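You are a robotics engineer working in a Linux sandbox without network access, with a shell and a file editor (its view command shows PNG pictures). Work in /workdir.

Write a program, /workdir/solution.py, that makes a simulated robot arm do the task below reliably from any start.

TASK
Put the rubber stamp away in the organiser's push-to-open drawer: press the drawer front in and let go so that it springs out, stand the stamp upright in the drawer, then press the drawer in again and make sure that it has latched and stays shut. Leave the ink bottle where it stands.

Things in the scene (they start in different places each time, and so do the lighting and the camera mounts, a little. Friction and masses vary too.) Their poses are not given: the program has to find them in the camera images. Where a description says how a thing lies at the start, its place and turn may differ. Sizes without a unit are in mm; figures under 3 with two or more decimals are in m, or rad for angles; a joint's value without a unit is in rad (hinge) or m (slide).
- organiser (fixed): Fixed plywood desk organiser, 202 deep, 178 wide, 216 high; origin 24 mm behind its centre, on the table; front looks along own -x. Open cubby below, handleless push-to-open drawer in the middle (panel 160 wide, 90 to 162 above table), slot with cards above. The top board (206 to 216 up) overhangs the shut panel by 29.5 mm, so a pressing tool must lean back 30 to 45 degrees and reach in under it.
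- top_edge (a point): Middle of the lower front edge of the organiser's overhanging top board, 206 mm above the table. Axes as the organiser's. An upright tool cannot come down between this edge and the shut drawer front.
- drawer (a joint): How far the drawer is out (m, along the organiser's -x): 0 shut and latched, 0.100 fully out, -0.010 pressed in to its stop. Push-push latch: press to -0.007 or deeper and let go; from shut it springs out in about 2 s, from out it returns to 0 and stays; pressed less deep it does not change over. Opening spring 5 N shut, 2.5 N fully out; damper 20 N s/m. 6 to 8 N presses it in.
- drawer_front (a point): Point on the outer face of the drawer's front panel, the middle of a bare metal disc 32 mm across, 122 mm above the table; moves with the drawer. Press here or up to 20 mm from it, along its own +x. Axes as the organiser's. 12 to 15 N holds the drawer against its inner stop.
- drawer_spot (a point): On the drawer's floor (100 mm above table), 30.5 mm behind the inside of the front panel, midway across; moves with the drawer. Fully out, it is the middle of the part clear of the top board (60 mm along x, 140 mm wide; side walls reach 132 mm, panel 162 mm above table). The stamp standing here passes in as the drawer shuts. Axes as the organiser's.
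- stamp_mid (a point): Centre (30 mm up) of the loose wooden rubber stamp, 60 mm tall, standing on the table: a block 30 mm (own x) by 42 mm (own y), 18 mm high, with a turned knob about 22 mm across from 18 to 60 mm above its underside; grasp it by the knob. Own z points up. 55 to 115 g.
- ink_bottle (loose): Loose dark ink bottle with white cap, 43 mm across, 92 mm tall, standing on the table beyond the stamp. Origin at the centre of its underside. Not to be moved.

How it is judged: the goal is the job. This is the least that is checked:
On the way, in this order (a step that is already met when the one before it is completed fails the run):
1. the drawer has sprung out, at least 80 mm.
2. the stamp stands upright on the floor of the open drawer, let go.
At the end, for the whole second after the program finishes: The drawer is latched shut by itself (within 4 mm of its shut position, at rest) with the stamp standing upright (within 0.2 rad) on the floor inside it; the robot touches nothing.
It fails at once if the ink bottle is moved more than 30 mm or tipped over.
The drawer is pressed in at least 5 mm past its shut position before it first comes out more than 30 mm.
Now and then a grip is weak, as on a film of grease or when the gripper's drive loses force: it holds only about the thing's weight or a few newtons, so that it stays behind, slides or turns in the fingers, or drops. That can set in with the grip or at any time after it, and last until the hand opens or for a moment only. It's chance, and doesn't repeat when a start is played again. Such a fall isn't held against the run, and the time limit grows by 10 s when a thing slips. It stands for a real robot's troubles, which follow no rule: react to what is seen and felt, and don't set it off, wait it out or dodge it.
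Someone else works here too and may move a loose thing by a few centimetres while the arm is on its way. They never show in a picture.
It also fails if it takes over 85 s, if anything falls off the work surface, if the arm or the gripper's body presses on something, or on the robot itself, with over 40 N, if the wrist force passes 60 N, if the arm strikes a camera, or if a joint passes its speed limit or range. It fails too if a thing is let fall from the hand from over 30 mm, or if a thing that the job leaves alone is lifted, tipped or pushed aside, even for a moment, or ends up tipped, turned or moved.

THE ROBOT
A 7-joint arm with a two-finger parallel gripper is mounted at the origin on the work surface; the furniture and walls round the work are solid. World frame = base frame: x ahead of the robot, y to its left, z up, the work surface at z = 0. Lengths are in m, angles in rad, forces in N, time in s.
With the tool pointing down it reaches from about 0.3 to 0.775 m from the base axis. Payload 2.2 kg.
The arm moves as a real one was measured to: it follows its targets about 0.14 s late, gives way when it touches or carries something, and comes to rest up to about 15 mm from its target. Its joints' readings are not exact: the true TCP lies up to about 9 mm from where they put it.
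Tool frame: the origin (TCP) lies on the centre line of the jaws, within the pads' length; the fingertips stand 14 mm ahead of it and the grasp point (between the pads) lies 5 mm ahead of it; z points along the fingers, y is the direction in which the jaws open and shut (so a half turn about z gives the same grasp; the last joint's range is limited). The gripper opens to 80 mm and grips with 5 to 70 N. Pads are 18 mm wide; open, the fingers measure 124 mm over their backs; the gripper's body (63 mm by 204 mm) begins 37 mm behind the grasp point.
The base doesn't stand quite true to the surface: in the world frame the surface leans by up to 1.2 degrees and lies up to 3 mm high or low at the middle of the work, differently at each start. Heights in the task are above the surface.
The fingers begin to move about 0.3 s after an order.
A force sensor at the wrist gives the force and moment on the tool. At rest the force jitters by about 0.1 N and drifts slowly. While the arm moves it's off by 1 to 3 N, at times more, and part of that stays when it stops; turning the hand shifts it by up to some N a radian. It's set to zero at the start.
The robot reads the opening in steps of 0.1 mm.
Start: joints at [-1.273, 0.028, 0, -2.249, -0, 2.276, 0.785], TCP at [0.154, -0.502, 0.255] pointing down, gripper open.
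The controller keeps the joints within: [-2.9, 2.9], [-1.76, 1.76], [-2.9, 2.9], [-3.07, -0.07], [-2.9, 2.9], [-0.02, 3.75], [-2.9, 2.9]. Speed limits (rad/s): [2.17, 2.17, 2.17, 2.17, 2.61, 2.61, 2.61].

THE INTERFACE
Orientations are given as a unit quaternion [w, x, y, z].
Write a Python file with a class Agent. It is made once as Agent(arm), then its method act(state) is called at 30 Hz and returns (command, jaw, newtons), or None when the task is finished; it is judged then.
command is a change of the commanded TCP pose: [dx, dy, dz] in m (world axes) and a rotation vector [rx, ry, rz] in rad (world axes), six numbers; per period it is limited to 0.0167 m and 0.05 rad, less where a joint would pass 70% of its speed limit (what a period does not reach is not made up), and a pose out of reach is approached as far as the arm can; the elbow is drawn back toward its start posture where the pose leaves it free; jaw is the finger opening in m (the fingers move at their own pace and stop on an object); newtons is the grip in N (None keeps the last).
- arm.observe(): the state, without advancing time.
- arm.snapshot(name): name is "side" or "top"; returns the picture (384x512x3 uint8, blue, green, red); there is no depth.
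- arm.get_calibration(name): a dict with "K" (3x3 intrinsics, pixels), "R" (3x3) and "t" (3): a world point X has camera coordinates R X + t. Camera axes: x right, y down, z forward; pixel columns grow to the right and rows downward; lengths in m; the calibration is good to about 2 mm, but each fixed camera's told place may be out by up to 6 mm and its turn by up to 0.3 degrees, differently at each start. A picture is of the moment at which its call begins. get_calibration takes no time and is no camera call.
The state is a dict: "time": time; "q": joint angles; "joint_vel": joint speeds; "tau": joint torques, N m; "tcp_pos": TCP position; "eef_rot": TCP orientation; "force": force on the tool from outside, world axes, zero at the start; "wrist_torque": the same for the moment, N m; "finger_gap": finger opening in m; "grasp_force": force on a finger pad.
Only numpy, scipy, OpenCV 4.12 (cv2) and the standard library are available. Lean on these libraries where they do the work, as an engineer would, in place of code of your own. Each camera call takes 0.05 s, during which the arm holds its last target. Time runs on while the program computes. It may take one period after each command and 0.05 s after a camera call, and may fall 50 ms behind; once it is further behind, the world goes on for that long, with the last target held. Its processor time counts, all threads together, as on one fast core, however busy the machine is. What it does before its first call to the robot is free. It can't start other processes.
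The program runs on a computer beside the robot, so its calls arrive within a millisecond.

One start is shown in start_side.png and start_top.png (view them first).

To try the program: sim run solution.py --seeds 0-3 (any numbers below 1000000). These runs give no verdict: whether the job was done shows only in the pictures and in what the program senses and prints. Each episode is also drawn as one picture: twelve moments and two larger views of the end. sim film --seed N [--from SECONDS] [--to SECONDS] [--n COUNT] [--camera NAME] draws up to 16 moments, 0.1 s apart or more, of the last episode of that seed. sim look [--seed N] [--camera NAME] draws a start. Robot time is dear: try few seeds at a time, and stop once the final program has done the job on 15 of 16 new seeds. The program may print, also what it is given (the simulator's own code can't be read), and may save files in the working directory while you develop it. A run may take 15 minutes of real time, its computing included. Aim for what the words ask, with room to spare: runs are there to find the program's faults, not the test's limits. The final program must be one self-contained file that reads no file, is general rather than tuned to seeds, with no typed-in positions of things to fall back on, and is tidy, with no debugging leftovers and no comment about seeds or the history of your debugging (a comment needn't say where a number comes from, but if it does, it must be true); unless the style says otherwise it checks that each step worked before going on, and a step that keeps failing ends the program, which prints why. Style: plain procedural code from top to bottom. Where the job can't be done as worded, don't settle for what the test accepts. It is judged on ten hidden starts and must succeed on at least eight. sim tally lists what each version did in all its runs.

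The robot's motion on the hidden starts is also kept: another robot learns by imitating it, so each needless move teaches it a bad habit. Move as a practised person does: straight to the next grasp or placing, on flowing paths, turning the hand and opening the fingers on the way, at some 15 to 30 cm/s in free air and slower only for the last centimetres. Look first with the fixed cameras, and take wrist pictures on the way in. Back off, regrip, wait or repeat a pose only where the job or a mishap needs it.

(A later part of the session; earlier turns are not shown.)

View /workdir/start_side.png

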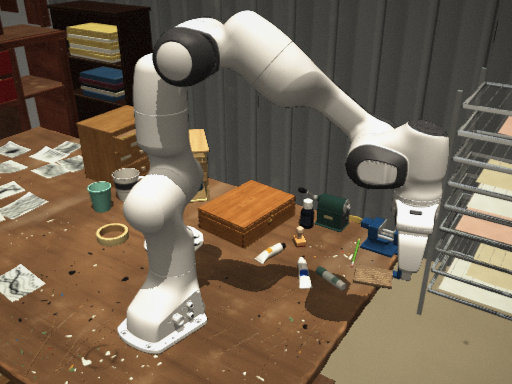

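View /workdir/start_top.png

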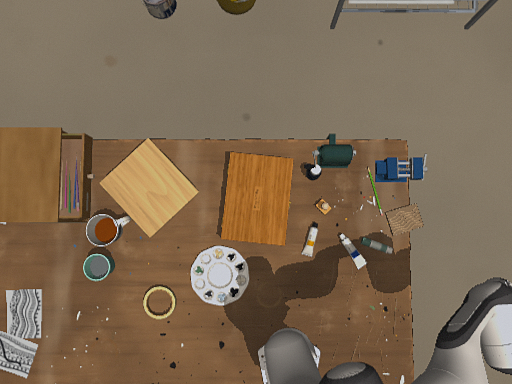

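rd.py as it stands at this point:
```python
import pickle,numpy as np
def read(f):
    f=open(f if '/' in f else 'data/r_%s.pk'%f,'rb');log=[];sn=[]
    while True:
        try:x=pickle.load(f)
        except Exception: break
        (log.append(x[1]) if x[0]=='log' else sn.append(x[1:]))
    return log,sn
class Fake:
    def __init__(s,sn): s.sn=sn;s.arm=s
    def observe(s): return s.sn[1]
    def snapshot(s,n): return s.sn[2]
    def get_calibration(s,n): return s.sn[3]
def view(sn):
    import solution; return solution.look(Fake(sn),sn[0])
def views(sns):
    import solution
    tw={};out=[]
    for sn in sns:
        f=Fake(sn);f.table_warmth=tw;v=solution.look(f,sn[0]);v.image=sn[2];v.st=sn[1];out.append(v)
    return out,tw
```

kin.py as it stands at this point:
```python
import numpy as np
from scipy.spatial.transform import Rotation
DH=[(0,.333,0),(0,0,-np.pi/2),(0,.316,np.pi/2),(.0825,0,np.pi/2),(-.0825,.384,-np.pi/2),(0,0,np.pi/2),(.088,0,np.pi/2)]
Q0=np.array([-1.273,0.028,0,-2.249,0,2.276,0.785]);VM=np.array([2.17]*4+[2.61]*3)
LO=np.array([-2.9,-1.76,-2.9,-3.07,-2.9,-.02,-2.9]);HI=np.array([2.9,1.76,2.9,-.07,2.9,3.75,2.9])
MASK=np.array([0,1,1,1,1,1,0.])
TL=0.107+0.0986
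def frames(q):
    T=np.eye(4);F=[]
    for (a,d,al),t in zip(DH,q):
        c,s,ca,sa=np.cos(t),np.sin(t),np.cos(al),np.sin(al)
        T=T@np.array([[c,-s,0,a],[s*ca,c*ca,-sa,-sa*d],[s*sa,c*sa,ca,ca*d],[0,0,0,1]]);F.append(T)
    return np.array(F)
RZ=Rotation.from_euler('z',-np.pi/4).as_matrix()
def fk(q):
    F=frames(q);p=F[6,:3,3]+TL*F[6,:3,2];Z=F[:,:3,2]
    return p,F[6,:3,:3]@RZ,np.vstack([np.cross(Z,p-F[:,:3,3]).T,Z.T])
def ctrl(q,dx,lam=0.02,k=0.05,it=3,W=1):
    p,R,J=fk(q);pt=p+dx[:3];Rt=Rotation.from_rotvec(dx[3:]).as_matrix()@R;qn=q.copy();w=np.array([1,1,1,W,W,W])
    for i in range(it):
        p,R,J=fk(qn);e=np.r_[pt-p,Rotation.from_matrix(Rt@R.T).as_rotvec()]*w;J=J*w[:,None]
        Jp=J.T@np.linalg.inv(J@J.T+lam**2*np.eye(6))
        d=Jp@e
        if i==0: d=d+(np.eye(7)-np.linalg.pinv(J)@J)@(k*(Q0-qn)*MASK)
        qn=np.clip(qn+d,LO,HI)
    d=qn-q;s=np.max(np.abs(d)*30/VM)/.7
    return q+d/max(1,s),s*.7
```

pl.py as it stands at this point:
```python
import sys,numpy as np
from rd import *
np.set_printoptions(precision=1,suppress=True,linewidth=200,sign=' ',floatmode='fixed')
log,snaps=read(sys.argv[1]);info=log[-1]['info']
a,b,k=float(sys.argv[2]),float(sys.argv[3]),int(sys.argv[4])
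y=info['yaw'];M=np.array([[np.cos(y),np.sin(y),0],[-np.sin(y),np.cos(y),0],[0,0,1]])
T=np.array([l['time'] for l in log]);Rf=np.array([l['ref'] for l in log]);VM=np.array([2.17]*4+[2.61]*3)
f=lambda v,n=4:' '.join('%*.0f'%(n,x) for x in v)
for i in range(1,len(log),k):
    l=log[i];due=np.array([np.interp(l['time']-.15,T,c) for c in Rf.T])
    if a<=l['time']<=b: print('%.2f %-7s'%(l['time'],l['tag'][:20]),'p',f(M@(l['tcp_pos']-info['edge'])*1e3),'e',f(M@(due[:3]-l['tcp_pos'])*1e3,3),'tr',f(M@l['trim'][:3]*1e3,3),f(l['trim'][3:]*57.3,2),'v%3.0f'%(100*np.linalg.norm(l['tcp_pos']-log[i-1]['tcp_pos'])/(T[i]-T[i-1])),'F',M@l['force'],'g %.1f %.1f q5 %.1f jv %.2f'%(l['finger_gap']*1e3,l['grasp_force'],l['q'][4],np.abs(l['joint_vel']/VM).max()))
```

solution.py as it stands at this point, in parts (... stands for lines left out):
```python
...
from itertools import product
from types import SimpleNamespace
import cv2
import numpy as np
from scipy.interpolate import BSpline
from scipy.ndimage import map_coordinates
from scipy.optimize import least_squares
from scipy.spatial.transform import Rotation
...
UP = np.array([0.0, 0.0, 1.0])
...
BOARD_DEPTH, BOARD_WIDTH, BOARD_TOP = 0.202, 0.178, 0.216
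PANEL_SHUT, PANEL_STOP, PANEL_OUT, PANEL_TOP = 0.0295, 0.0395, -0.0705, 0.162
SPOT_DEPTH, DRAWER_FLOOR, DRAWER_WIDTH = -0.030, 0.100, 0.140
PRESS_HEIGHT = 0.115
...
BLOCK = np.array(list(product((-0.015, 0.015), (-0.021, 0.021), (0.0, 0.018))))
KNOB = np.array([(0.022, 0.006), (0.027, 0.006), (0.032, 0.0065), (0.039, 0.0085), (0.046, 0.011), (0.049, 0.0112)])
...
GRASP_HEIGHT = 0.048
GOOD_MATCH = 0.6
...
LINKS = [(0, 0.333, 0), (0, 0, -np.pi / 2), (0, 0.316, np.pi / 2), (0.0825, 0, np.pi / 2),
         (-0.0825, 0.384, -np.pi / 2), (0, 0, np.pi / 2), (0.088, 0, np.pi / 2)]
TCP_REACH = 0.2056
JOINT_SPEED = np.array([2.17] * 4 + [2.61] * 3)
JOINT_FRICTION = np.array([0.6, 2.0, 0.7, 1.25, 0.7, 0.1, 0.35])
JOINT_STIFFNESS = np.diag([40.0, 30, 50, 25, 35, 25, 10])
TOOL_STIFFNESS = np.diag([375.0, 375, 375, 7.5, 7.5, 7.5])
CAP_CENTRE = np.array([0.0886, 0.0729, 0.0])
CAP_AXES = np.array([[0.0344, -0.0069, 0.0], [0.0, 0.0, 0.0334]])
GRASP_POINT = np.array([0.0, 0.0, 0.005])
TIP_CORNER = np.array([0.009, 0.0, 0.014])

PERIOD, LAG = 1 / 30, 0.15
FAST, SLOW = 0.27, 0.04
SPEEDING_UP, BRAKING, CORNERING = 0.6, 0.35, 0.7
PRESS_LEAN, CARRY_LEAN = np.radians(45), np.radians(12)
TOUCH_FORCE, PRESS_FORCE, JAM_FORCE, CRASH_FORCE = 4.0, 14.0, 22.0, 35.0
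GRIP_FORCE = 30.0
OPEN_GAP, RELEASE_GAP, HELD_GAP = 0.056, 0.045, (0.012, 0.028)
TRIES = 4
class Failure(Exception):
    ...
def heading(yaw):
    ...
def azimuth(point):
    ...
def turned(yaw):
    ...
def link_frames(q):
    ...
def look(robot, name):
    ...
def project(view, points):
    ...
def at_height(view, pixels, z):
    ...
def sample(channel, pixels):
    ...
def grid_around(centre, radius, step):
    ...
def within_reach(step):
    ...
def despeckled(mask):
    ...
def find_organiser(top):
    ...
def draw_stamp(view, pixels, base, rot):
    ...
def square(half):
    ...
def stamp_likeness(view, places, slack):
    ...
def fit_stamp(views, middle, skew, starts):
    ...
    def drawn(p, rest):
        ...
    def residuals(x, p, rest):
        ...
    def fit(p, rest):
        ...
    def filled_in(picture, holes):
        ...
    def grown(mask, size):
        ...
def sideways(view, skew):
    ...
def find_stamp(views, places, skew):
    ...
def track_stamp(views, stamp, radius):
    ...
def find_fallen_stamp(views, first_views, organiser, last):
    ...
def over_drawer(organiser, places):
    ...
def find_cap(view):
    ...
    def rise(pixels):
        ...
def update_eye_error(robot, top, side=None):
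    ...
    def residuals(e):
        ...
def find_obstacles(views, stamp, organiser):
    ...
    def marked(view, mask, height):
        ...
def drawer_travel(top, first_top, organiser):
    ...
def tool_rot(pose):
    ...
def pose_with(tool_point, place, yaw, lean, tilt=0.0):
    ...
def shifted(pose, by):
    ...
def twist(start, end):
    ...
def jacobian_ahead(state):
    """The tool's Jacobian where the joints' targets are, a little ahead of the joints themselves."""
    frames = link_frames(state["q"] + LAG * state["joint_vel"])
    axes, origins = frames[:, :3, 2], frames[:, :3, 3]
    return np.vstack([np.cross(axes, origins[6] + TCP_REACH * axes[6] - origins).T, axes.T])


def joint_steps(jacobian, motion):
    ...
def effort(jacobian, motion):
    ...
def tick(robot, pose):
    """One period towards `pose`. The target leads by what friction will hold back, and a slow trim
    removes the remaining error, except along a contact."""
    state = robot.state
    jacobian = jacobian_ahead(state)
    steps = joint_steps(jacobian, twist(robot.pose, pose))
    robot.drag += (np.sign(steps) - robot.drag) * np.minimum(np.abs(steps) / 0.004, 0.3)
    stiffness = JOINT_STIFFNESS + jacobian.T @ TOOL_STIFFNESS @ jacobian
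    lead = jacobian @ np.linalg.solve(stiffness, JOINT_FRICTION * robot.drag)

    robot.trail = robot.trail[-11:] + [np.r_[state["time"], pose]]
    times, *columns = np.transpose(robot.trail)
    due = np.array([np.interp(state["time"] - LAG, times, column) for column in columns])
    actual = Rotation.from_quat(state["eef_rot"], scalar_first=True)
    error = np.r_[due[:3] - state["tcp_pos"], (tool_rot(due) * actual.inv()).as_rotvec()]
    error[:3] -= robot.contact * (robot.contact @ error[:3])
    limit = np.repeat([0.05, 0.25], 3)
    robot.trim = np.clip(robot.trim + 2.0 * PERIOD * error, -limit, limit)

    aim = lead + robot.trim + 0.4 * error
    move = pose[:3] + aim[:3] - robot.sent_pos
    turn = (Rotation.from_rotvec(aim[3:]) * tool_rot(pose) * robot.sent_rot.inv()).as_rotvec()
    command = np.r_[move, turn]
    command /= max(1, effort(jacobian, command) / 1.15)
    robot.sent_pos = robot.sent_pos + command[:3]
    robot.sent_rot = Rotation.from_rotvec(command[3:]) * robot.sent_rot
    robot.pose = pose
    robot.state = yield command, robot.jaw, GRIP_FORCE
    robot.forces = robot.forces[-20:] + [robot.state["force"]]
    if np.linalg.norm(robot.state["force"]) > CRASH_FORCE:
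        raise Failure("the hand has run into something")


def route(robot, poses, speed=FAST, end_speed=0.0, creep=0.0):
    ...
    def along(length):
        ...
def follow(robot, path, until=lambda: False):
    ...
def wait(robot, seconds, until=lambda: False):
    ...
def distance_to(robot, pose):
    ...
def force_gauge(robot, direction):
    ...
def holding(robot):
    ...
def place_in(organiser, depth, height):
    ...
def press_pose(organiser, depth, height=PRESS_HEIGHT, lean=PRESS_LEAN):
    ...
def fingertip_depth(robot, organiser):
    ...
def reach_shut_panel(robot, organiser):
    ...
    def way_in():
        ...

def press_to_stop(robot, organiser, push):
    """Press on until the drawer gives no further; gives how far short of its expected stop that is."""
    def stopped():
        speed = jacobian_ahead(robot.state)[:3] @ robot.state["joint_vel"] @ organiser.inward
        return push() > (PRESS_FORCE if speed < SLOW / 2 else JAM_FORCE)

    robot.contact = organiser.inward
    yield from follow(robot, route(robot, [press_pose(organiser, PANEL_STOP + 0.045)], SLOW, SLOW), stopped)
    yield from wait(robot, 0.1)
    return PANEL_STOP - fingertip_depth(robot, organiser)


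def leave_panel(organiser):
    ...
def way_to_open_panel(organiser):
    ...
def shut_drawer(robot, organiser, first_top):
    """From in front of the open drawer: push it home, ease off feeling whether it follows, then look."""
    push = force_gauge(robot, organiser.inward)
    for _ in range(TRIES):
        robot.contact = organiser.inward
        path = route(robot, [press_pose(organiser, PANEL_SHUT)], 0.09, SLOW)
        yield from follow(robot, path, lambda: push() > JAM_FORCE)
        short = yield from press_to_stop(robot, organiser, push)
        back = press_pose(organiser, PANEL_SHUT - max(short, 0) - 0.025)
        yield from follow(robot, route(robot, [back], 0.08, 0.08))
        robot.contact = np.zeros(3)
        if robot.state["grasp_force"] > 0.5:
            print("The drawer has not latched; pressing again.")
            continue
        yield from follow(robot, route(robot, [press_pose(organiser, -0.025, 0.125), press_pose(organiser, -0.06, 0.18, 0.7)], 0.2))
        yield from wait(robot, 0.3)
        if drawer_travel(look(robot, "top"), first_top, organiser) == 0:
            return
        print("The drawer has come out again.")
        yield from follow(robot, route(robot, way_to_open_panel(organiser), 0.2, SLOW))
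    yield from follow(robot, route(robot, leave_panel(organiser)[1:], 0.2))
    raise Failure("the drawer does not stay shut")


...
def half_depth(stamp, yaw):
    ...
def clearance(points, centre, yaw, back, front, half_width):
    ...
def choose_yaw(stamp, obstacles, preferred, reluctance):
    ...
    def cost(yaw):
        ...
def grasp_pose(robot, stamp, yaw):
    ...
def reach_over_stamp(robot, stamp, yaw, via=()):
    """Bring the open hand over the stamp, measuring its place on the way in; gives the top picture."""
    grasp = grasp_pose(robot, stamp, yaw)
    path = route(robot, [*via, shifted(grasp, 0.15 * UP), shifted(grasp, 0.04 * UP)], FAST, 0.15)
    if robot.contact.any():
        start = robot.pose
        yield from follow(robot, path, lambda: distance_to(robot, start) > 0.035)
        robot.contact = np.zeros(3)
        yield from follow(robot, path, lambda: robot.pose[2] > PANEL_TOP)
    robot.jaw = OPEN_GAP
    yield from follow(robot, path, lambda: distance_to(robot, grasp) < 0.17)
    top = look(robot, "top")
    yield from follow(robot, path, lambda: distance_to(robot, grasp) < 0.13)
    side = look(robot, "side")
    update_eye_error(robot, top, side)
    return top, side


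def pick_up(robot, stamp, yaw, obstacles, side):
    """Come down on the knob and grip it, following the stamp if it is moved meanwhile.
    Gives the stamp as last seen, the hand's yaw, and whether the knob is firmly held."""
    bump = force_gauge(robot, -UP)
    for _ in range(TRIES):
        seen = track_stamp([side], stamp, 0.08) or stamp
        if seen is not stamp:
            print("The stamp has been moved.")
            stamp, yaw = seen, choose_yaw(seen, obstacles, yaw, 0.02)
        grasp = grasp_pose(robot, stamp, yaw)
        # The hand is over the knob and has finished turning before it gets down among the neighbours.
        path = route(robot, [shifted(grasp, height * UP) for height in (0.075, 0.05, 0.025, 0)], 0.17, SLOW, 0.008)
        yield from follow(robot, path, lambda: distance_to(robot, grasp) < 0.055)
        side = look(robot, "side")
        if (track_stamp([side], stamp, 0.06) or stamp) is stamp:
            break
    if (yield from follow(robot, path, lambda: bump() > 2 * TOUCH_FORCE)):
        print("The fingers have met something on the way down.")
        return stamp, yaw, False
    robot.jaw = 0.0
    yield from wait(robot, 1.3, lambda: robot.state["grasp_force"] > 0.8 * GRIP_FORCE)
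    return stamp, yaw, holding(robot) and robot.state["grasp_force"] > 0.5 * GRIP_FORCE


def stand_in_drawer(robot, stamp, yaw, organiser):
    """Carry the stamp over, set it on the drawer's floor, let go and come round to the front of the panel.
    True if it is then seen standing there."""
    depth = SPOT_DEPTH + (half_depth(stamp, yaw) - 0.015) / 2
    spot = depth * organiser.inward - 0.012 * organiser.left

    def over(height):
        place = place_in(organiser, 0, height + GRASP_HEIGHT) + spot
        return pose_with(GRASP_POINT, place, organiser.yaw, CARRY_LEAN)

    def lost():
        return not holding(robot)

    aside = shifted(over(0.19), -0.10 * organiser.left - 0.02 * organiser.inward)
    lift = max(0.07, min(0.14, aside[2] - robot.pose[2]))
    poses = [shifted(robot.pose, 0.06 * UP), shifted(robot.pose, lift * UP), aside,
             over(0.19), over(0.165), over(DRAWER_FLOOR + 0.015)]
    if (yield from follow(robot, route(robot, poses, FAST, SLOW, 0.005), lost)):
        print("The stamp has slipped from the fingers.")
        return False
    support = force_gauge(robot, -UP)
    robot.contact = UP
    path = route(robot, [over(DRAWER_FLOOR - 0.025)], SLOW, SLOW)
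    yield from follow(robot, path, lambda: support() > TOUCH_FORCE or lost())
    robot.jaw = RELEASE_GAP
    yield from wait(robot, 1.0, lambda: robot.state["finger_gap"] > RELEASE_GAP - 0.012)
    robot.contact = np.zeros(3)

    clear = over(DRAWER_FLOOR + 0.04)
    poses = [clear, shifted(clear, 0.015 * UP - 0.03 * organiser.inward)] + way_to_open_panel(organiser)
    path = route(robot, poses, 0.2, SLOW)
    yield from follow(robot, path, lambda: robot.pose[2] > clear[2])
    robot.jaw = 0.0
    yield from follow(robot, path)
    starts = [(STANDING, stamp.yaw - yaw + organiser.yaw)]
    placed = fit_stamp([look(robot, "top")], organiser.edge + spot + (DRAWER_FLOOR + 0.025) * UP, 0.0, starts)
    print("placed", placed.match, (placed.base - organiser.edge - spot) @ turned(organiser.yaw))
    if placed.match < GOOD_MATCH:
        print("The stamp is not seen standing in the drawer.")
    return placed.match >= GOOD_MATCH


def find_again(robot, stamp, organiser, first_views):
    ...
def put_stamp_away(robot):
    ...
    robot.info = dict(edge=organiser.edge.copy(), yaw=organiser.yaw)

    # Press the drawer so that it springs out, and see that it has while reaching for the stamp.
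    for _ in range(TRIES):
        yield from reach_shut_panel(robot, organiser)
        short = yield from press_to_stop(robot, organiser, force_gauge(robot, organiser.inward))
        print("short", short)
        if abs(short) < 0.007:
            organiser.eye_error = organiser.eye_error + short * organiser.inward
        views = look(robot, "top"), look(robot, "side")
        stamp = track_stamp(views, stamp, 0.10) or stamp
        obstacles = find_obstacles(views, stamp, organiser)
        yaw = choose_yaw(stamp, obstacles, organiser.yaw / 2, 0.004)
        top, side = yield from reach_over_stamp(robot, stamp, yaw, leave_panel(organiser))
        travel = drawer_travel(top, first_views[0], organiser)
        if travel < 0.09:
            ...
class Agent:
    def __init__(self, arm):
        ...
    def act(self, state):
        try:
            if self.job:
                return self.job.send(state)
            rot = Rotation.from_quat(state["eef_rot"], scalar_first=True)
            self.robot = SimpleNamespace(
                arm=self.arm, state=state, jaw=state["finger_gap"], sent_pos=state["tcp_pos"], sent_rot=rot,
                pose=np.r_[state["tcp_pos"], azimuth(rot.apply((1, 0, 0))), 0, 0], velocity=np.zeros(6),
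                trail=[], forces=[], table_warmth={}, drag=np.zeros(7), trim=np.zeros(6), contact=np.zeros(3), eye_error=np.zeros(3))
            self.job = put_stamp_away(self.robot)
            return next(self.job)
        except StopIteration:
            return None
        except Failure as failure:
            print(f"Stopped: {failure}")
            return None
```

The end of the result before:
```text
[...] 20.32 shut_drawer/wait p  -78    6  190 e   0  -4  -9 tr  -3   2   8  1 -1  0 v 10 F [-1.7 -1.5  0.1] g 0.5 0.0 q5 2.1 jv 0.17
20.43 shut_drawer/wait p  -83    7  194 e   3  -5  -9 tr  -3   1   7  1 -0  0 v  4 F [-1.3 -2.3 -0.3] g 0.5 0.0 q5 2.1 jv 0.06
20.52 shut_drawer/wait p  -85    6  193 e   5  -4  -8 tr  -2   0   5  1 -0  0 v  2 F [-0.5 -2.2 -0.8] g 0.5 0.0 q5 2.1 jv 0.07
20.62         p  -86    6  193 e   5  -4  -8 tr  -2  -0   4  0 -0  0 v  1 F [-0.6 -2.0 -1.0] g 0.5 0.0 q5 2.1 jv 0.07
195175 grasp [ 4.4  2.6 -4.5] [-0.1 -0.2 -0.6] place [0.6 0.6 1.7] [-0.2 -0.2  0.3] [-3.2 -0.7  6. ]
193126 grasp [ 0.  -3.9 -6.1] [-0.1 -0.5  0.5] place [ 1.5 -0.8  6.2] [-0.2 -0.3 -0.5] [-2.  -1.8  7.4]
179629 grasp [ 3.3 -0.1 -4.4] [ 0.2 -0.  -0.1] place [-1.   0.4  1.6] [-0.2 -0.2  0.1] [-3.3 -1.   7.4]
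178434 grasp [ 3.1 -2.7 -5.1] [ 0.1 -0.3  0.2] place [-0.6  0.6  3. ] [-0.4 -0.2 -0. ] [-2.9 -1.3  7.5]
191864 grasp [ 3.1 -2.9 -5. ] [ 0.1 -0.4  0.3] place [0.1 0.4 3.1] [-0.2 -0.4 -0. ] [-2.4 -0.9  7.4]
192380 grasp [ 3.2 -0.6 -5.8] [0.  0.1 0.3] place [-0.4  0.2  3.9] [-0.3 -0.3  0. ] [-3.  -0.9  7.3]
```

```bash
cd /workdir; cat > dyn2.py <<'E'
from rd import *
from kin import *
np.set_printoptions(precision=4,suppress=True,linewidth=200)
S=[]
for name in "195175 193126 179629 178434 191864 192380 176701 193483".split():
    log,_=read(name);T=np.array([l['time'] for l in log]);Q=np.array([l['q'] for l in log]);V=np.array([l['joint_vel'] for l in log])
    A=np.gradient(V,T,axis=0)
    for i in range(4,len(log)-3):
        l=log[i]
        if any(log[k]['grasp_force']>.1 and l['finger_gap']<.005 for k in(i-3,i,i+3)) or T[i]-T[i-3]>.11 or T[i+1]-T[i]>.04 or l['tag'].endswith('wait') or abs(l['q'][4])>1: continue
        p,R,J=fk(Q[i])
        E=[np.r_[log[i-d]['sent']-p,(Rotation.from_quat(log[i-d]['sent_rot'])*Rotation.from_matrix(R).inv()).as_rotvec()] for d in (1,2,3)]
        S.append((J,V[i],A[i],E,T[i]))
J=np.array([s[0] for s in S]);V=np.array([s[1] for s in S]);A=np.array([s[2] for s in S]);E=np.array([s[3] for s in S])
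W=np.array([1,1,1,.2,.2,.2]);mv=np.abs(V).max(1)>.1
Kq=np.diag([40,30,50,25,35,25,10.])
for kx in (.25,.5,1):
  C=np.array([j@np.linalg.inv(Kq+j.T@(np.diag([750,750,750,15,15,15.])*kx)@j) for j in J])
  for d in (0,1,2):
    v=np.einsum('nij,nj->ni',J,V);a=np.einsum('nij,nj->ni',J,A)
    X=np.concatenate([C*np.tanh(V/.03)[:,None],C,v[:,:,None]*np.eye(6),a[:,:,None]*np.eye(6)],2)*W[:,None];y=E[:,d]*W
    c=np.linalg.lstsq(X[mv].reshape(-1,26),y[mv].ravel(),rcond=None)[0];r=y-X@c
    print(kx,d,r[mv].std(0)*1e3)
    if kx==.5: print(' F',c[:7],'\n b',c[7:14],'\n v',c[14:20],'\n a',c[20:])
E
python3 dyn2.py
cat > sim1.py <<'E'
import numpy as np
def run(LAG,ki,kp,ka,kd=0,mk=.016,dk=.125,fr=.006,fr_ff=.006,creep=.008,trim0=.003,vmax=.17,L=.13):
    x=v=0.;done=0;pace=vmax;v=vmax;x=-.15*vmax;trim=trim0;T=[-1];Rr=[-vmax];t=0;drag=1;af=0;cmd=trim0+fr;out=[];ep=0;end=None
    for k in range(70):
        pp=pace
        if done<L: pace=np.clip(min(vmax,np.sqrt(.04**2+.7*max(L-creep-done,0))),pace-.03,pace+.02);done=min(L,done+pace/30)
        else: pace=0;end=end or t
        af+=.4*((pace-pp)*30-af);T.append(t);Rr.append(done)
        e=np.interp(t-LAG,T,Rr)-x;trim+=ki*e/30;new=done+trim+kp*e+fr_ff+ka*af+kd*(e-ep)*30;ep=e
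        for j in range(20):
            f=((cmd if j<10 else new)-x-dk*v)
            if abs(v)<1e-3 and abs(f)<fr: v=0
            else:
                vn=v+(f-fr*np.sign(v if abs(v)>=1e-3 else f))/mk/600; v=0 if vn*v<0 else vn
            x+=v/600
        cmd=new;t+=1/30;out.append(x)
    return (max(out)-L)*1e3,(out[int((end+.6)*30)]-L)*1e3
for p in [(.15,2,.4,0),(.15,2,.4,.01),(.15,2,.4,.02),(.15,1,.4,.01),(.13,2,.4,.01),(.15,2,.8,.01,.05),(.15,1.5,.4,.015,.05)]:
    print(p,[np.round(run(*p,mk=mk,fr=fr,trim0=0),1) for mk in(.012,.02) for fr in(.004,.006,.009)])
E
python3 sim1.py
```

```text
0.25 0 [3.1213 2.3278 2.7087 1.2458 1.2415 0.7564]
0.25 1 [2.7884 2.138  2.4217 1.1096 1.1038 0.692 ]
0.25 2 [2.7037 2.103  2.4391 1.034  1.0425 0.7325]
0.5 0 [2.9807 2.3158 2.5539 1.2426 1.4417 0.7036]
 F [0.924  1.8372 0.0921 1.6394 0.7328 0.3424 0.3372] 
 b [-0.8185 -0.8661  0.4491 -0.2468  0.0589  0.0194  0.0071] 
 v [0.1239 0.1258 0.1305 0.0906 0.1081 0.1389] 
 a [0.0139 0.0091 0.0155 0.0004 0.0056 0.0046]
0.5 1 [2.6212 2.1295 2.2112 1.1292 1.32   0.6455]
 F [0.7922 1.782  0.0353 1.6719 0.6959 0.3107 0.332 ] 
 b [-0.7548 -0.9375  0.3645 -0.1116  0.0384  0.0211  0.0063] 
 v [0.098  0.0947 0.1049 0.0631 0.08   0.1063] 
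 a [ 0.0093  0.0059  0.0114 -0.0005  0.0039  0.0008]
0.5 2 [2.527  2.0984 2.1921 1.0675 1.2551 0.6919]
 F [ 0.6758  1.72   -0.0192  1.6741  0.6556  0.2833  0.3218] 
 b [-0.6845 -0.9982  0.3014 -0.0105  0.0282  0.0237  0.0045] 
 v [0.0703 0.0633 0.0776 0.034  0.0512 0.0735] 
 a [ 0.0052  0.0032  0.0076 -0.0012  0.0023 -0.002 ]
1 0 [3.0063 2.361  2.5935 1.4664 1.7768 0.707 ]
1 1 [2.6334 2.1727 2.2297 1.3895 1.7014 0.6679]
1 2 [2.5219 2.14   2.1797 1.3432 1.6569 0.7165]
(0.15, 2, 0.4, 0) [array([0.7, 0.7]), array([0.5, 0.5]), array([0.2, 0.2]), array([1.9, 1.9]), array([1.5, 1.5]), array([0.9, 0.9])]
(0.15, 2, 0.4, 0.01) [array([1.1, 1.1]), array([0.9, 0.9]), array([0.5, 0.5]), array([2.2, 2.2]), array([1.8, 1.8]), array([1.2, 1.2])]
(0.15, 2, 0.4, 0.02) [array([1.9, 1.9]), array([1.8, 1.8]), array([1.6, 1.6]), array([2.8, 2.8]), array([2.4, 2.4]), array([1.8, 1.8])]
(0.15, 1, 0.4, 0.01) [array([1.2, 1.2]), array([0.7, 0.7]), array([-0., -0.]), array([2.3, 2.3]), array([1.6, 1.6]), array([0.5, 0.5])]
(0.13, 2, 0.4, 0.01) [array([2.4, 2.4]), array([2.2, 2.2]), array([1.8, 1.8]), array([3.6, 3.6]), array([3.2, 3.2]), array([2.6, 2.6])]
(0.15, 2, 0.8, 0.01, 0.05) [array([1., 1.]), array([0.8, 0.8]), array([0.4, 0.4]), array([0.9, 0.9]), array([0.6, 0.6]), array([0.1, 0.1])]
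(0.15, 1.5, 0.4, 0.015, 0.05) [array([1.6, 1.6]), array([1.3, 1.3]), array([0.9, 0.9]), array([1.6, 1.6]), array([1.2, 1.2]), array([0.6, 0.6])]
```

```bash
cd /workdir; python3 - <<'E'
s=open('solution.py').read()
def rep(a,b,n=1):
    global s
    assert s.count(a)>=1,a
    s=s.replace(a,b)
rep("    error[:3] -= robot.contact * (robot.contact @ error[:3])\n","    error *= not robot.touching\n")
rep("removes the remaining error, except along a contact.","removes the remaining error, except while the hand is meant to be touching something.")
rep("robot.contact = organiser.inward","robot.touching = True");rep("robot.contact = UP","robot.touching = True")
rep("robot.contact = np.zeros(3)","robot.touching = False");rep("robot.contact.any()","robot.touching");rep("contact=np.zeros(3)","touching=False")
rep("PERIOD, LAG = 1 / 30, 0.15","PERIOD, LAG = 1 / 30, 0.175")
rep('state["q"] + LAG * state["joint_vel"]','state["q"] + 0.15 * state["joint_vel"]')
rep("0.17, SLOW, 0.008)","0.15, SLOW, 0.014)")
rep('''    if (yield from follow(robot, path, lambda: bump() > 2 * TOUCH_FORCE)):
        print("The fingers have met something on the way down.")
        return stamp, yaw, False
    robot.jaw = 0.0
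''','''    yield from follow(robot, path, lambda: bumped() or distance_to(robot, grasp) < 0.006)
    if not bumped():
        robot.jaw = 0.0
        yield from follow(robot, path, bumped)
    if bumped():
        print("The fingers have met something on the way down.")
        return stamp, yaw, False
''')
rep('''    bump = force_gauge(robot, -UP)
''','''    def bumped():
        return resistance() > 2 * TOUCH_FORCE

    resistance = force_gauge(robot, -UP)
''')
rep('''    spot = depth * organiser.inward - 0.012 * organiser.left
''','''    spot = depth * organiser.inward - 0.012 * organiser.left
    past_knob = (robot.state["tcp_pos"] - grasp_pose(robot, stamp, yaw)[:3]) @ heading(yaw)
''')
rep("place_in(organiser, 0, height + GRASP_HEIGHT) + spot","place_in(organiser, past_knob, height + GRASP_HEIGHT) + spot")
rep('''        if abs(short) < 0.007:
            organiser.eye_error = organiser.eye_error + short * organiser.inward
''','''        if abs(short) < 0.007:  # Touch and sight are about equally good: meet halfway.
            organiser.eye_error = organiser.eye_error + short / 2 * organiser.inward
''')
open('solution.py','w').write(s)
E
cat > hack.py <<'E'

# development only: open the fingers once during the carry to imitate a slip
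_Agent2=Agent
class Agent(_Agent2):
    t0=None
    def act(s,state):
        c=_Agent2.act(s,state)
        if c is None: return c
        if s.t0 is None and state['grasp_force']>20 and state['finger_gap']>.015: s.t0=state['time']
        if s.t0 and DROP<=state['time']-s.t0<DROP+.15: return c[0],.036,c[2]
        return c
E
(cat solution.py wrap.py hack.py; echo DROP=0.0) > dev.py; sim run dev.py --seeds 14 | sed 's/np.float64//g';(cat solution.py wrap.py hack.py; echo DROP=1.3) > dev.py; sim run dev.py --seeds 15 | sed 's/np.float64//g'
```

```text
seed 14: ran (23.47 s, 0.12 s of it while the program computed)
  peaks (forces smoothed over 0.04 s; joint_speed as a share of its limit): {'wrist_N': 14.75, 'joint_speed': 0.57}
  printed:
    log /workdir/data/r_203806.pk
    short -0.0004123055345463325
    travel 0.0995 yaw -0.14856299530984152 0.02279636772178646 [-0.0009  0.0012 -0.0017]
    held True 0.021033000000000003 30.097166763953282
    The stamp has slipped from the fingers.
    namespace(base=array([ 0.4498, -0.1683, -0.0013]), rot=array([[ 0.2773, -0.9608,  0.    ],
           [ 0.9608,  0.2773,  0.    ],
           [ 0.    ,  0.    ,  1.    ]]), yaw=(1.2898367419898806), skew=(0.0018085903210962946), standing=True, match=(0.835043624804207))
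    held True 0.021033000000000003 30.085486495343048
    placed 0.9052158590970983 [-0.0029  0.0004  0.1   ]
    The stamp is put away and the drawer has latched.
seed 14 drawn, picture: /workdir/pics/film_25_14.png
1 run
seed 15: ran (17.37 s, 1.77 s of it while the program computed)
  peaks (forces smoothed over 0.04 s; joint_speed as a share of its limit): {'wrist_N': 14.91, 'joint_speed': 0.6}
  printed:
    /workdir/dev.py:233: RuntimeWarning: invalid value encountered in scalar divide
      in_sight = [(block + knob) @ seen / (block + knob).sum() for (block, knob), seen in zip(drawn(p, rest), visible)]
    log /workdir/data/r_192809.pk
    short 0.0006649038506963689
    travel 0.0975 yaw -0.8966977740154753 0.015187973816020366 [-0.0004 -0.0005 -0.0031]
    held True 0.021033000000000003 30.095857930431293
    The stamp has slipped from the fingers.
    namespace(base=array([ 0.4836, -0.0379,  0.0042]), rot=array([[-0.046 ,  0.8494,  0.5257],
           [ 0.074 ,  0.5277, -0.8462],
           [-0.9962,  0.    , -0.0872]]), yaw=(5.268321046729126), skew=(-0.00019474344277747388), standing=False, match=(0.8165324521804722))
    Stopped: the stamp has fallen over
seed 15 drawn, picture: /workdir/pics/film_26_15.png
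1 run
```

View /workdir/pics/film_26_15.png

```bash
cd /workdir; sed -i "s/l\['time'\]-.15/l['time']-.175/" pl.py; python3 pl.py 203806 8.3 17 3 | cut -c1-150
```

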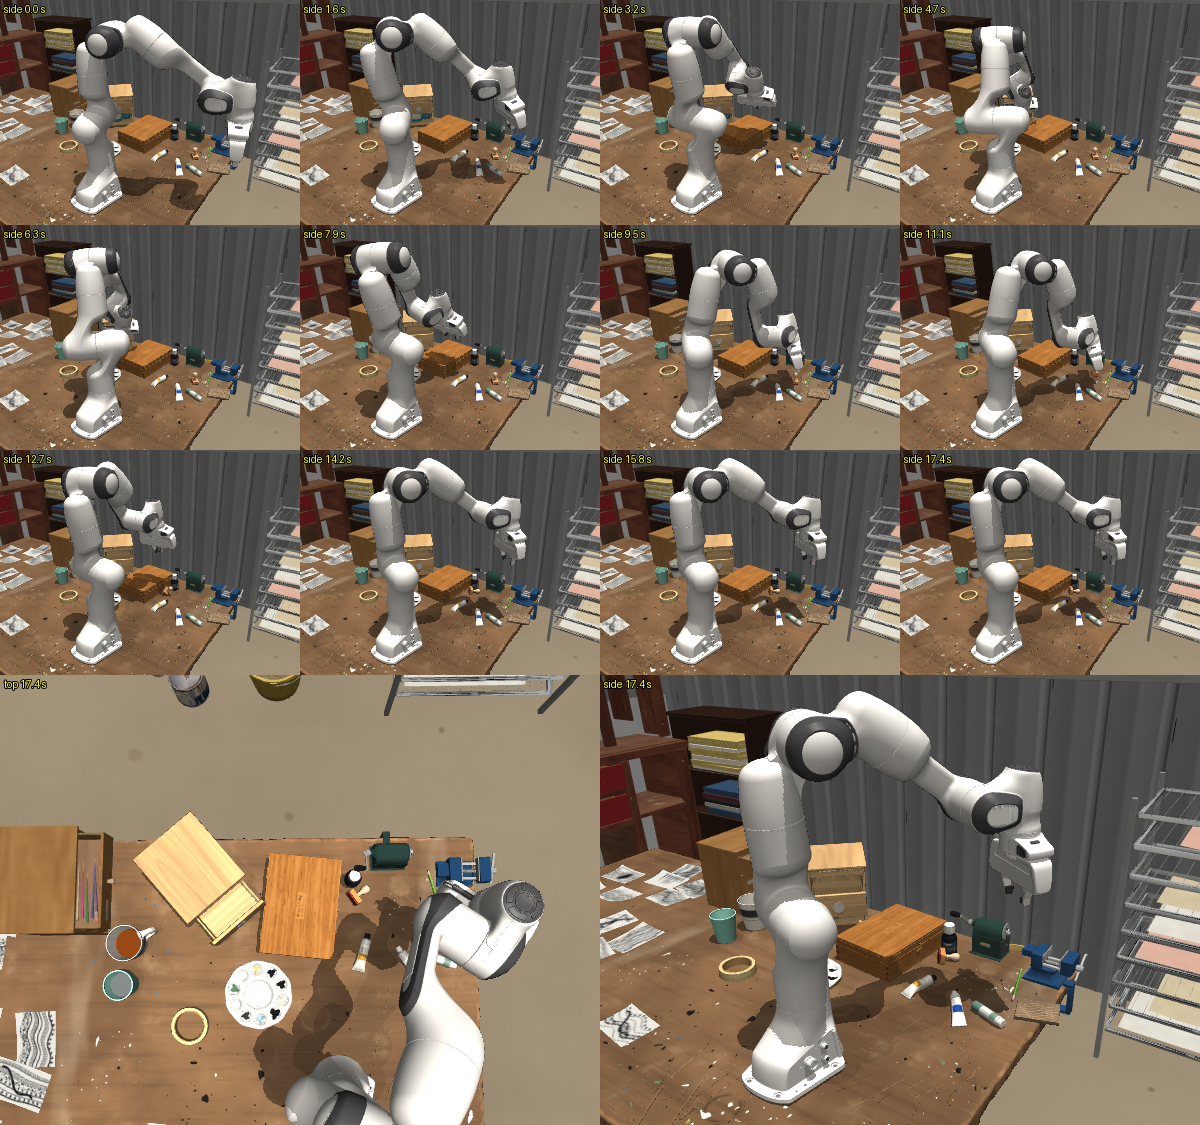

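```text
8.31 pick_up/follow p -338 -228  154 e   1  -1   1 tr  -1   0   1  0 -0 -0 v 17 F [-0.6 -1.0  0.5] g 56.0 0.0 q5 0.2 jv 0.20
8.41 pick_up/follow p -346 -235  143 e   2   0   2 tr  -1  -0   2  0 -0 -0 v 15 F [-0.7 -0.4  0.3] g 56.0 0.0 q5 0.2 jv 0.19
8.51 pick_up/follow p -351 -241  132 e   1   0   2 tr  -0   0   2  0 -0 -0 v 14 F [-0.2 -1.0  0.2] g 56.0 0.0 q5 0.3 jv 0.19
8.66 pick_up/follow p -353 -244  112 e  -0  -0  -0 tr  -0   0   2  0 -0 -0 v 13 F [ 0.0 -0.5 -0.2] g 56.0 0.0 q5 0.3 jv 0.18
8.76 pick_up/follow p -353 -244   99 e  -1  -0  -1 tr  -0  -0   2  0 -0 -0 v 14 F [ 0.0 -0.6  0.9] g 56.0 0.0 q5 0.3 jv 0.20
8.86 pick_up/follow p -352 -243   84 e  -2  -1   0 tr  -1  -0   2  0 -0 -0 v 15 F [-0.0 -0.7 -0.2] g 56.0 0.0 q5 0.3 jv 0.21
8.96 pick_up/follow p -353 -243   71 e  -1  -1   3 tr  -1  -0   2  0 -0 -0 v 12 F [ 0.2 -0.0 -0.4] g 56.0 0.0 q5 0.3 jv 0.17
9.06 pick_up/follow p -354 -244   62 e  -0  -1   5 tr  -1  -1   3 -0 -1 -0 v  8 F [ 0.3  0.8 -0.7] g 56.0 0.0 q5 0.3 jv 0.11
9.16 pick_up/follow p -354 -245   57 e  -0   1   6 tr  -1  -1   4 -0 -1 -0 v  4 F [ 0.1 -0.3 -0.4] g 56.0 0.0 q5 0.3 jv 0.05
9.26 pick_up/wait p -354 -245   55 e  -0   1   4 tr  -1  -0   5 -0 -1 -0 v  2 F [ 0.0 -0.2 -0.2] g 56.0 0.0 q5 0.3 jv 0.04
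9.36 pick_up/wait p -353 -245   54 e  -1   1   1 tr  -2  -0   6 -0 -1 -0 v  1 F [ 0.1 -0.1 -0.3] g 56.0 0.0 q5 0.3 jv 0.02
9.46 pick_up/wait p -353 -245   53 e  -1   1   1 tr  -2   0   6 -0 -1 -0 v  1 F [ 0.3 -0.2 -0.0] g 54.9 0.0 q5 0.3 jv 0.01
9.56 pick_up/wait p -353 -245   52 e  -1   1   1 tr  -2   0   6 -0 -1 -0 v  0 F [ 0.3 -0.1 -0.0] g 46.7 0.0 q5 0.3 jv 0.01
9.66 pick_up/wait p -353 -245   52 e  -1   1   1 tr  -2   1   6 -0 -1 -0 v  0 F [ 0.3 -0.3  0.1] g 37.0 0.0 q5 0.3 jv 0.02
9.76 pick_up/wait p -353 -246   52 e  -1   1   1 tr  -2   1   6 -0 -1 -0 v  0 F [ 0.3  0.3  0.8] g 27.1 0.3 q5 0.3 jv 0.02
9.86 stand_in_drawer/foll p -354 -246   52 e  -0   1   1 tr  -2   1   6 -0 -1 -0 v  0 F [ 0.5 -0.0 -0.4] g 20.8 30.0 q5 0.3 jv 0.02
9.96 stand_in_drawer/foll p -353 -246   53 e  -1   2   1 tr  -3   1   6 -0 -1 -0 v  0 F [ 0.1 -0.1 -1.6] g 20.8 30.0 q5 0.3 jv 0.04
10.06 stand_in_drawer/foll p -354 -246   56 e   0   2   1 tr  -3   2   7 -0 -1 -0 v  5 F [ 0.3 -0.4 -2.0] g 20.8 30.0 q5 0.3 jv 0.08
10.16 stand_in_drawer/foll p -356 -246   64 e   2   2   2 tr  -2   2   7 -0 -0 -0 v 11 F [ 0.2  0.0 -1.5] g 21.9 0.0 q5 0.3 jv 0.18
10.26 find_again/follow p -355 -247   80 e   2   3   1 tr  -2   3   7 -0 -0 -0 v 19 F [-0.1  0.3 -1.0] g 30.0 0.0 q5 0.3 jv 0.28
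10.36 find_again/follow p -352 -247  103 e  -0   4  -0 tr  -2   3   7 -0 -0 -0 v 25 F [ 0.5 -0.2 -0.9] g 31.9 0.0 q5 0.2 jv 0.35
10.46 find_again/follow p -349 -246  128 e  -1   4  -2 tr  -2   4   7 -0 -0 -0 v 24 F [ 0.5  0.3  0.8] g 23.5 0.0 q5 0.2 jv 0.32
10.56 find_again/wait p -349 -243  144 e  -0   1  -6 tr  -2   5   6 -0 -0 -0 v 10 F [ 0.6  0.1  2.8] g 13.7 0.0 q5 0.2 jv 0.12
10.66 find_again/wait p -351 -241  144 e   0  -2 -10 tr  -2   4   4 -0 -0 -0 v  5 F [ 0.3 -0.4  0.5] g 19.8 0.0 q5 0.2 jv 0.03
10.86 pick_up/follow p -354 -237  135 e   2  -6  -1 tr  -2   4   3 -0  0 -0 v  5 F [ 0.5 -0.2 -0.4] g 39.4 0.0 q5 0.2 jv 0.03
10.96 pick_up/follow p -354 -237  132 e   2  -7  -0 tr  -1   2   3 -0 -0 -0 v  2 F [ 0.3 -0.1  0.3] g 49.3 0.0 q5 0.2 jv 0.04
11.06 pick_up/follow p -354 -238  129 e   1  -5   1 tr  -1   1   3 -0 -0 -0 v  5 F [ 0.4 -0.2  1.1] g 55.1 0.0 q5 0.2 jv 0.09
11.21 pick_up/follow p -353 -242  116 e  -1  -2  -3 tr  -1   0   3 -0 -0 -0 v 10 F [ 0.4 -0.4 -0.0] g 56.0 0.0 q5 0.2 jv 0.17
11.31 pick_up/follow p -353 -243  104 e  -1  -1  -6 tr  -1   0   2 -0 -0 -0 v 14 F [ 0.3 -1.2  1.3] g 56.0 0.0 q5 0.2 jv 0.22
11.41 pick_up/follow p -353 -243   88 e  -1  -1  -2 tr  -1  -0   1 -0 -0 -0 v 17 F [ 0.5  0.3  0.5] g 56.0 0.0 q5 0.2 jv 0.24
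11.51 pick_up/follow p -354 -243   72 e  -0  -1   3 tr  -1  -0   2 -0 -0 -0 v 15 F [-0.2  0.5 -0.4] g 56.0 0.0 q5 0.2 jv 0.20
11.61 pick_up/follow p -354 -243   61 e   0  -1   6 tr  -2  -1   3 -0 -0 -0 v  9 F [ 0.7  0.1 -0.7] g 56.0 0.0 q5 0.2 jv 0.12
11.71 pick_up/follow p -354 -245   56 e  -0   0   7 tr  -2  -1   4 -0 -0 -0 v  4 F [ 0.3 -0.4 -0.4] g 56.0 0.0 q5 0.2 jv 0.05
11.81 pick_up/wait p -353 -246   54 e  -1   1   5 tr  -2  -0   5 -0 -1 -0 v  1 F [ 0.4 -0.5 -0.0] g 56.0 0.0 q5 0.2 jv 0.02
11.91 pick_up/wait p -353 -246   54 e  -1   2   1 tr  -2  -0   6 -0 -1 -0 v  1 F [ 0.3 -0.1 -0.1] g 56.0 0.0 q5 0.2 jv 0.01
12.01 pick_up/wait p -353 -246   53 e  -1   1   0 tr  -2   0   6 -0 -1 -0 v  1 F [ 0.2 -0.2  0.1] g 54.9 0.0 q5 0.2 jv 0.01
12.11 pick_up/wait p -353 -246   53 e  -1   1   1 tr  -2   1   6 -0 -1 -0 v  1 F [ 0.0 -0.2 -0.1] g 46.7 0.0 q5 0.2 jv 0.01
12.21 pick_up/wait p -353 -246   52 e  -1   1   1 tr  -2   1   6 -0 -1 -0 v  0 F [ 0.2 -0.2 -0.1] g 37.0 0.0 q5 0.2 jv 0.00
12.31 pick_up/wait p -353 -246   52 e  -1   1   1 tr  -3   1   6 -0 -1  0 v  0 F [ 0.6  0.2  0.4] g 27.1 0.2 q5 0.2 jv 0.01
12.41 stand_in_drawer/foll p -353 -246   52 e  -1   1   1 tr  -3   1   6 -0 -1  0 v  0 F [ 0.2 -0.0 -0.3] g 20.8 30.0 q5 0.2 jv 0.01
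12.51 stand_in_drawer/foll p -353 -246   53 e  -1   1   1 tr  -3   2   6 -0 -1 -0 v  0 F [ 0.4 -0.4 -1.4] g 20.8 30.0 q5 0.2 jv 0.01
12.61 stand_in_drawer/foll p -354 -246   55 e  -0   2   1 tr  -3   2   7 -0 -1 -0 v  5 F [ 0.3 -0.1 -1.7] g 20.8 30.0 q5 0.2 jv 0.08
12.71 stand_in_drawer/foll p -355 -246   64 e   1   2   2 tr  -3   2   7 -0 -0 -0 v 11 F [ 0.3 -0.5 -2.0] g 20.8 30.0 q5 0.2 jv 0.18
12.81 stand_in_drawer/foll p -356 -246   80 e   2   2   2 tr  -3   3   7 -0 -0 -0 v 18 F [-0.1 -0.8 -2.3] g 20.8 30.0 q5 0.2 jv 0.28
12.91 stand_in_drawer/foll p -353 -246  102 e   1   3   1 tr  -2   3   8 -0 -0 -0 v 25 F [ 0.2  0.2 -1.9] g 20.8 30.0 q5 0.2 jv 0.35
13.01 stand_in_drawer/foll p -346 -245  129 e  -1   3  -1 tr  -2   4   8 -0 -0 -0 v 29 F [ 0.4  0.5 -1.4] g 20.8 30.0 q5 0.2 jv 0.38
13.11 stand_in_drawer/foll p -336 -239  155 e  -2   2  -4 tr  -3   4   7 -0 -0 -0 v 28 F [-0.3 -0.5  0.4] g 20.8 30.0 q5 0.2 jv 0.34
13.21 stand_in_drawer/foll p -321 -231  175 e  -2  -0  -7 tr  -3   4   6 -0 -0 -0 v 26 F [ 0.3  0.1  0.5] g 20.8 30.0 q5 0.2 jv 0.23
13.31 stand_in_drawer/foll p -304 -222  188 e  -1  -1  -8 tr  -3   4   4 -0 -0 -0 v 23 F [-0.8 -0.9 -0.1] g 20.8 30.0 q5 0.2 jv 0.14
13.41 stand_in_drawer/foll p -285 -212  195 e   0  -3  -5 tr  -3   4   3 -0 -0 -0 v 23 F [-0.6  0.1 -1.0] g 20.8 30.0 q5 0.2 jv 0.14
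13.51 stand_in_drawer/foll p -265 -202  200 e   1  -5  -2 tr  -3   3   2 -0 -0 -0 v 22 F [-1.2  0.3 -0.3] g 20.8 30.0 q5 0.2 jv 0.15
13.61 stand_in_drawer/foll p -245 -193  204 e   1  -4   0 tr  -3   2   2 -0 -0 -0 v 22 F [ 0.5 -1.0 -1.2] g 20.8 30.0 q5 0.2 jv 0.14
13.71 stand_in_drawer/foll p -224 -185  209 e   1  -3   1 tr  -3   1   2 -0 -0 -0 v 23 F [-0.7 -1.0 -1.9] g 20.8 30.0 q5 0.2 jv 0.14
13.81 stand_in_drawer/foll p -204 -176  215 e   1  -2   0 tr  -3   1   2 -0 -0 -0 v 23 F [ 0.4 -1.1 -1.5] g 20.8 30.0 q5 0.2 jv 0.14
13.91 stand_in_drawer/foll p -183 -167  220 e   1  -2  -0 tr  -2   0   2  0 -0 -0 v 23 F [ 0.9 -1.4 -0.6] g 20.8 30.0 q5 0.2 jv 0.14
14.01 stand_in_drawer/foll p -163 -157  223 e   1  -1   1 tr  -2   0   3  0 -0 -0 v 23 F [ 0.9 -0.2 -0.7] g 20.8 30.0 q5 0.2 jv 0.13
14.11 stand_in_drawer/foll p -142 -147  225 e   0  -1   2 tr  -2  -0   3  0 -0 -0 v 23 F [ 0.8 -0.3 -1.5] g 20.8 30.0 q5 0.2 jv 0.13
14.21 stand_in_drawer/foll p -121 -136  228 e  -0  -0   3 tr  -2  -0   3  0 -0 -0 v 24 F [ 0.9 -0.7 -2.1] g 20.8 30.0 q5 0.2 jv 0.13
14.31 stand_in_drawer/foll p -100 -123  231 e  -1  -0   3 tr  -2  -0   4  0 -0 -0 v 24 F [ 0.7 -1.0 -1.8] g 20.8 30.0 q5 0.2 jv 0.14
14.41 stand_in_drawer/foll p  -80 -109  234 e  -1  -1   3 tr  -3  -0   5  0 -0 -0 v 25 F [ 0.8 -0.8 -0.7] g 20.8 30.0 q5 0.2 jv 0.14
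14.51 stand_in_drawer/foll p  -62  -92  237 e  -2  -1   2 tr  -3  -1   5  0 -0 -0 v 25 F [ 0.2  0.0 -0.8] g 20.8 30.0 q5 0.2 jv 0.15
14.61 stand_in_drawer/foll p  -47  -74  239 e  -1  -1   2 tr  -3  -1   6 -0 -0 -0 v 23 F [ 0.4 -1.0 -1.0] g 20.8 30.0 q5 0.2 jv 0.14
14.71 stand_in_drawer/foll p  -36  -55  240 e  -2  -1   1 tr  -4  -1   6 -0 -1 -0 v 21 F [ 0.1  0.1 -0.4] g 20.8 30.0 q5 0.2 jv 0.14
14.81 stand_in_drawer/foll p  -30  -38  240 e  -2  -1  -0 tr  -4  -1   6 -0 -1 -0 v 17 F [ 1.3  1.0 -0.3] g 20.8 30.0 q5 0.2 jv 0.12
14.91 stand_in_drawer/foll p  -27  -24  235 e  -1  -1  -0 tr  -4  -1   6 -0 -1 -0 v 14 F [ 1.7  0.8 -0.4] g 20.8 30.0 q5 0.2 jv 0.10
15.01 stand_in_drawer/foll p  -29  -16  225 e   1  -2  -0 tr  -4  -2   6 -0 -1 -0 v 12 F [-0.1  0.8  0.8] g 20.8 30.0 q5 0.2 jv 0.14
15.11 stand_in_drawer/foll p  -30  -13  212 e   4  -2  -2 tr  -4  -2   6 -0 -0 -0 v 15 F [ 0.3 -0.6  0.2] g 20.8 30.0 q5 0.2 jv 0.16
15.21 stand_in_drawer/foll p  -31  -13  196 e   5  -2  -2 tr  -3  -2   5 -0 -0 -0 v 16 F [ 0.3  0.9  0.0] g 20.8 30.0 q5 0.2 jv 0.18
15.31 stand_in_drawer/foll p  -31  -14  181 e   5   0   1 tr  -2  -3   5 -0 -0 -0 v 15 F [ 1.5 -0.2 -2.1] g 20.8 30.0 q5 0.2 jv 0.17
15.41 stand_in_drawer/foll p  -31  -15  169 e   5   1   4 tr  -1  -2   5 -0 -0 -0 v 11 F [ 0.2 -0.6 -1.6] g 20.8 30.0 q5 0.2 jv 0.11
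15.51 stand_in_drawer/foll p  -31  -15  162 e   5   1   6 tr  -1  -2   5 -0 -0 -0 v  5 F [ 0.3 -0.5 -1.2] g 20.8 30.0 q5 0.2 jv 0.05
15.61 stand_in_drawer/foll p  -31  -15  159 e   4   1   7 tr  -1  -2   5 -0 -0 -0 v  2 F [ 0.6  0.1 -0.9] g 20.8 30.0 q5 0.2 jv 0.03
15.71 stand_in_drawer/foll p  -31  -15  157 e   4   1   4 tr  -1  -2   5 -0 -0 -0 v  2 F [ 0.3  0.2 -1.0] g 20.8 30.0 q5 0.2 jv 0.03
15.81 stand_in_drawer/foll p  -31  -15  155 e   4   1   2 tr  -1  -2   5 -0 -0 -0 v  3 F [ 0.7  0.5 -0.8] g 20.8 30.0 q5 0.2 jv 0.03
15.91 stand_in_drawer/foll p  -30  -16  152 e   4   1   2 tr  -1  -2   5 -0 -0 -0 v  4 F [ 0.4  0.0 -0.9] g 20.8 30.0 q5 0.2 jv 0.05
16.01 stand_in_drawer/wait p  -30  -16  149 e   3   1   0 tr  -1  -2   5 -0 -0 -0 v  2 F [-1.6  2.7  7.0] g 20.8 30.0 q5 0.2 jv 0.03
16.11 stand_in_drawer/wait p  -29  -15  149 e   3   1  -4 tr  -1  -2   5 -0 -0 -0 v  0 F [-2.2  1.8  5.7] g 20.8 30.0 q5 0.2 jv 0.02
16.21 stand_in_drawer/wait p  -29  -15  149 e   3   1  -4 tr  -1  -2   5 -0 -0 -0 v  0 F [-2.1  1.9  6.2] g 20.8 30.0 q5 0.2 jv 0.02
16.31 stand_in_drawer/wait p  -29  -15  149 e   3   1  -4 tr  -1  -2   5 -0 -0 -0 v  0 F [ 0.3  0.2  0.4] g 21.9 0.1 q5 0.2 jv 0.02
16.41 stand_in_drawer/wait p  -30  -15  147 e   3   1  -3 tr  -1  -2   5 -0 -0 -0 v  2 F [ 0.5  0.1  0.1] g 30.0 0.1 q5 0.2 jv 0.02
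16.51 stand_in_drawer/foll p  -30  -15  145 e   3   1  -1 tr  -1  -2   5  0 -0  0 v  2 F [ 0.3 -0.2 -0.5] g 39.9 0.0 q5 0.2 jv 0.01
16.61 stand_in_drawer/foll p  -30  -15  145 e   3   1  -0 tr   0  -2   5  0 -0  0 v  1 F [ 0.8  0.2 -0.5] g 44.4 0.0 q5 0.2 jv 0.02
16.71 stand_in_drawer/foll p  -29  -16  150 e   2   2   1 tr   1  -2   5  0 -0  0 v  6 F [ 1.0 -0.6 -1.0] g 44.9 0.0 q5 0.2 jv 0.08
16.81 stand_in_drawer/foll p  -29  -16  160 e   2   2   2 tr   1  -1   6  0 -0  0 v 12 F [ 0.1  0.7 -0.8] g 45.0 0.0 q5 0.2 jv 0.16
16.91 stand_in_drawer/foll p  -31  -17  176 e   0   3   3 tr   1  -1   6  0 -0  0 v 19 F [-0.2 -0.2  0.1] g 45.0 0.0 q5 0.2 jv 0.22
```

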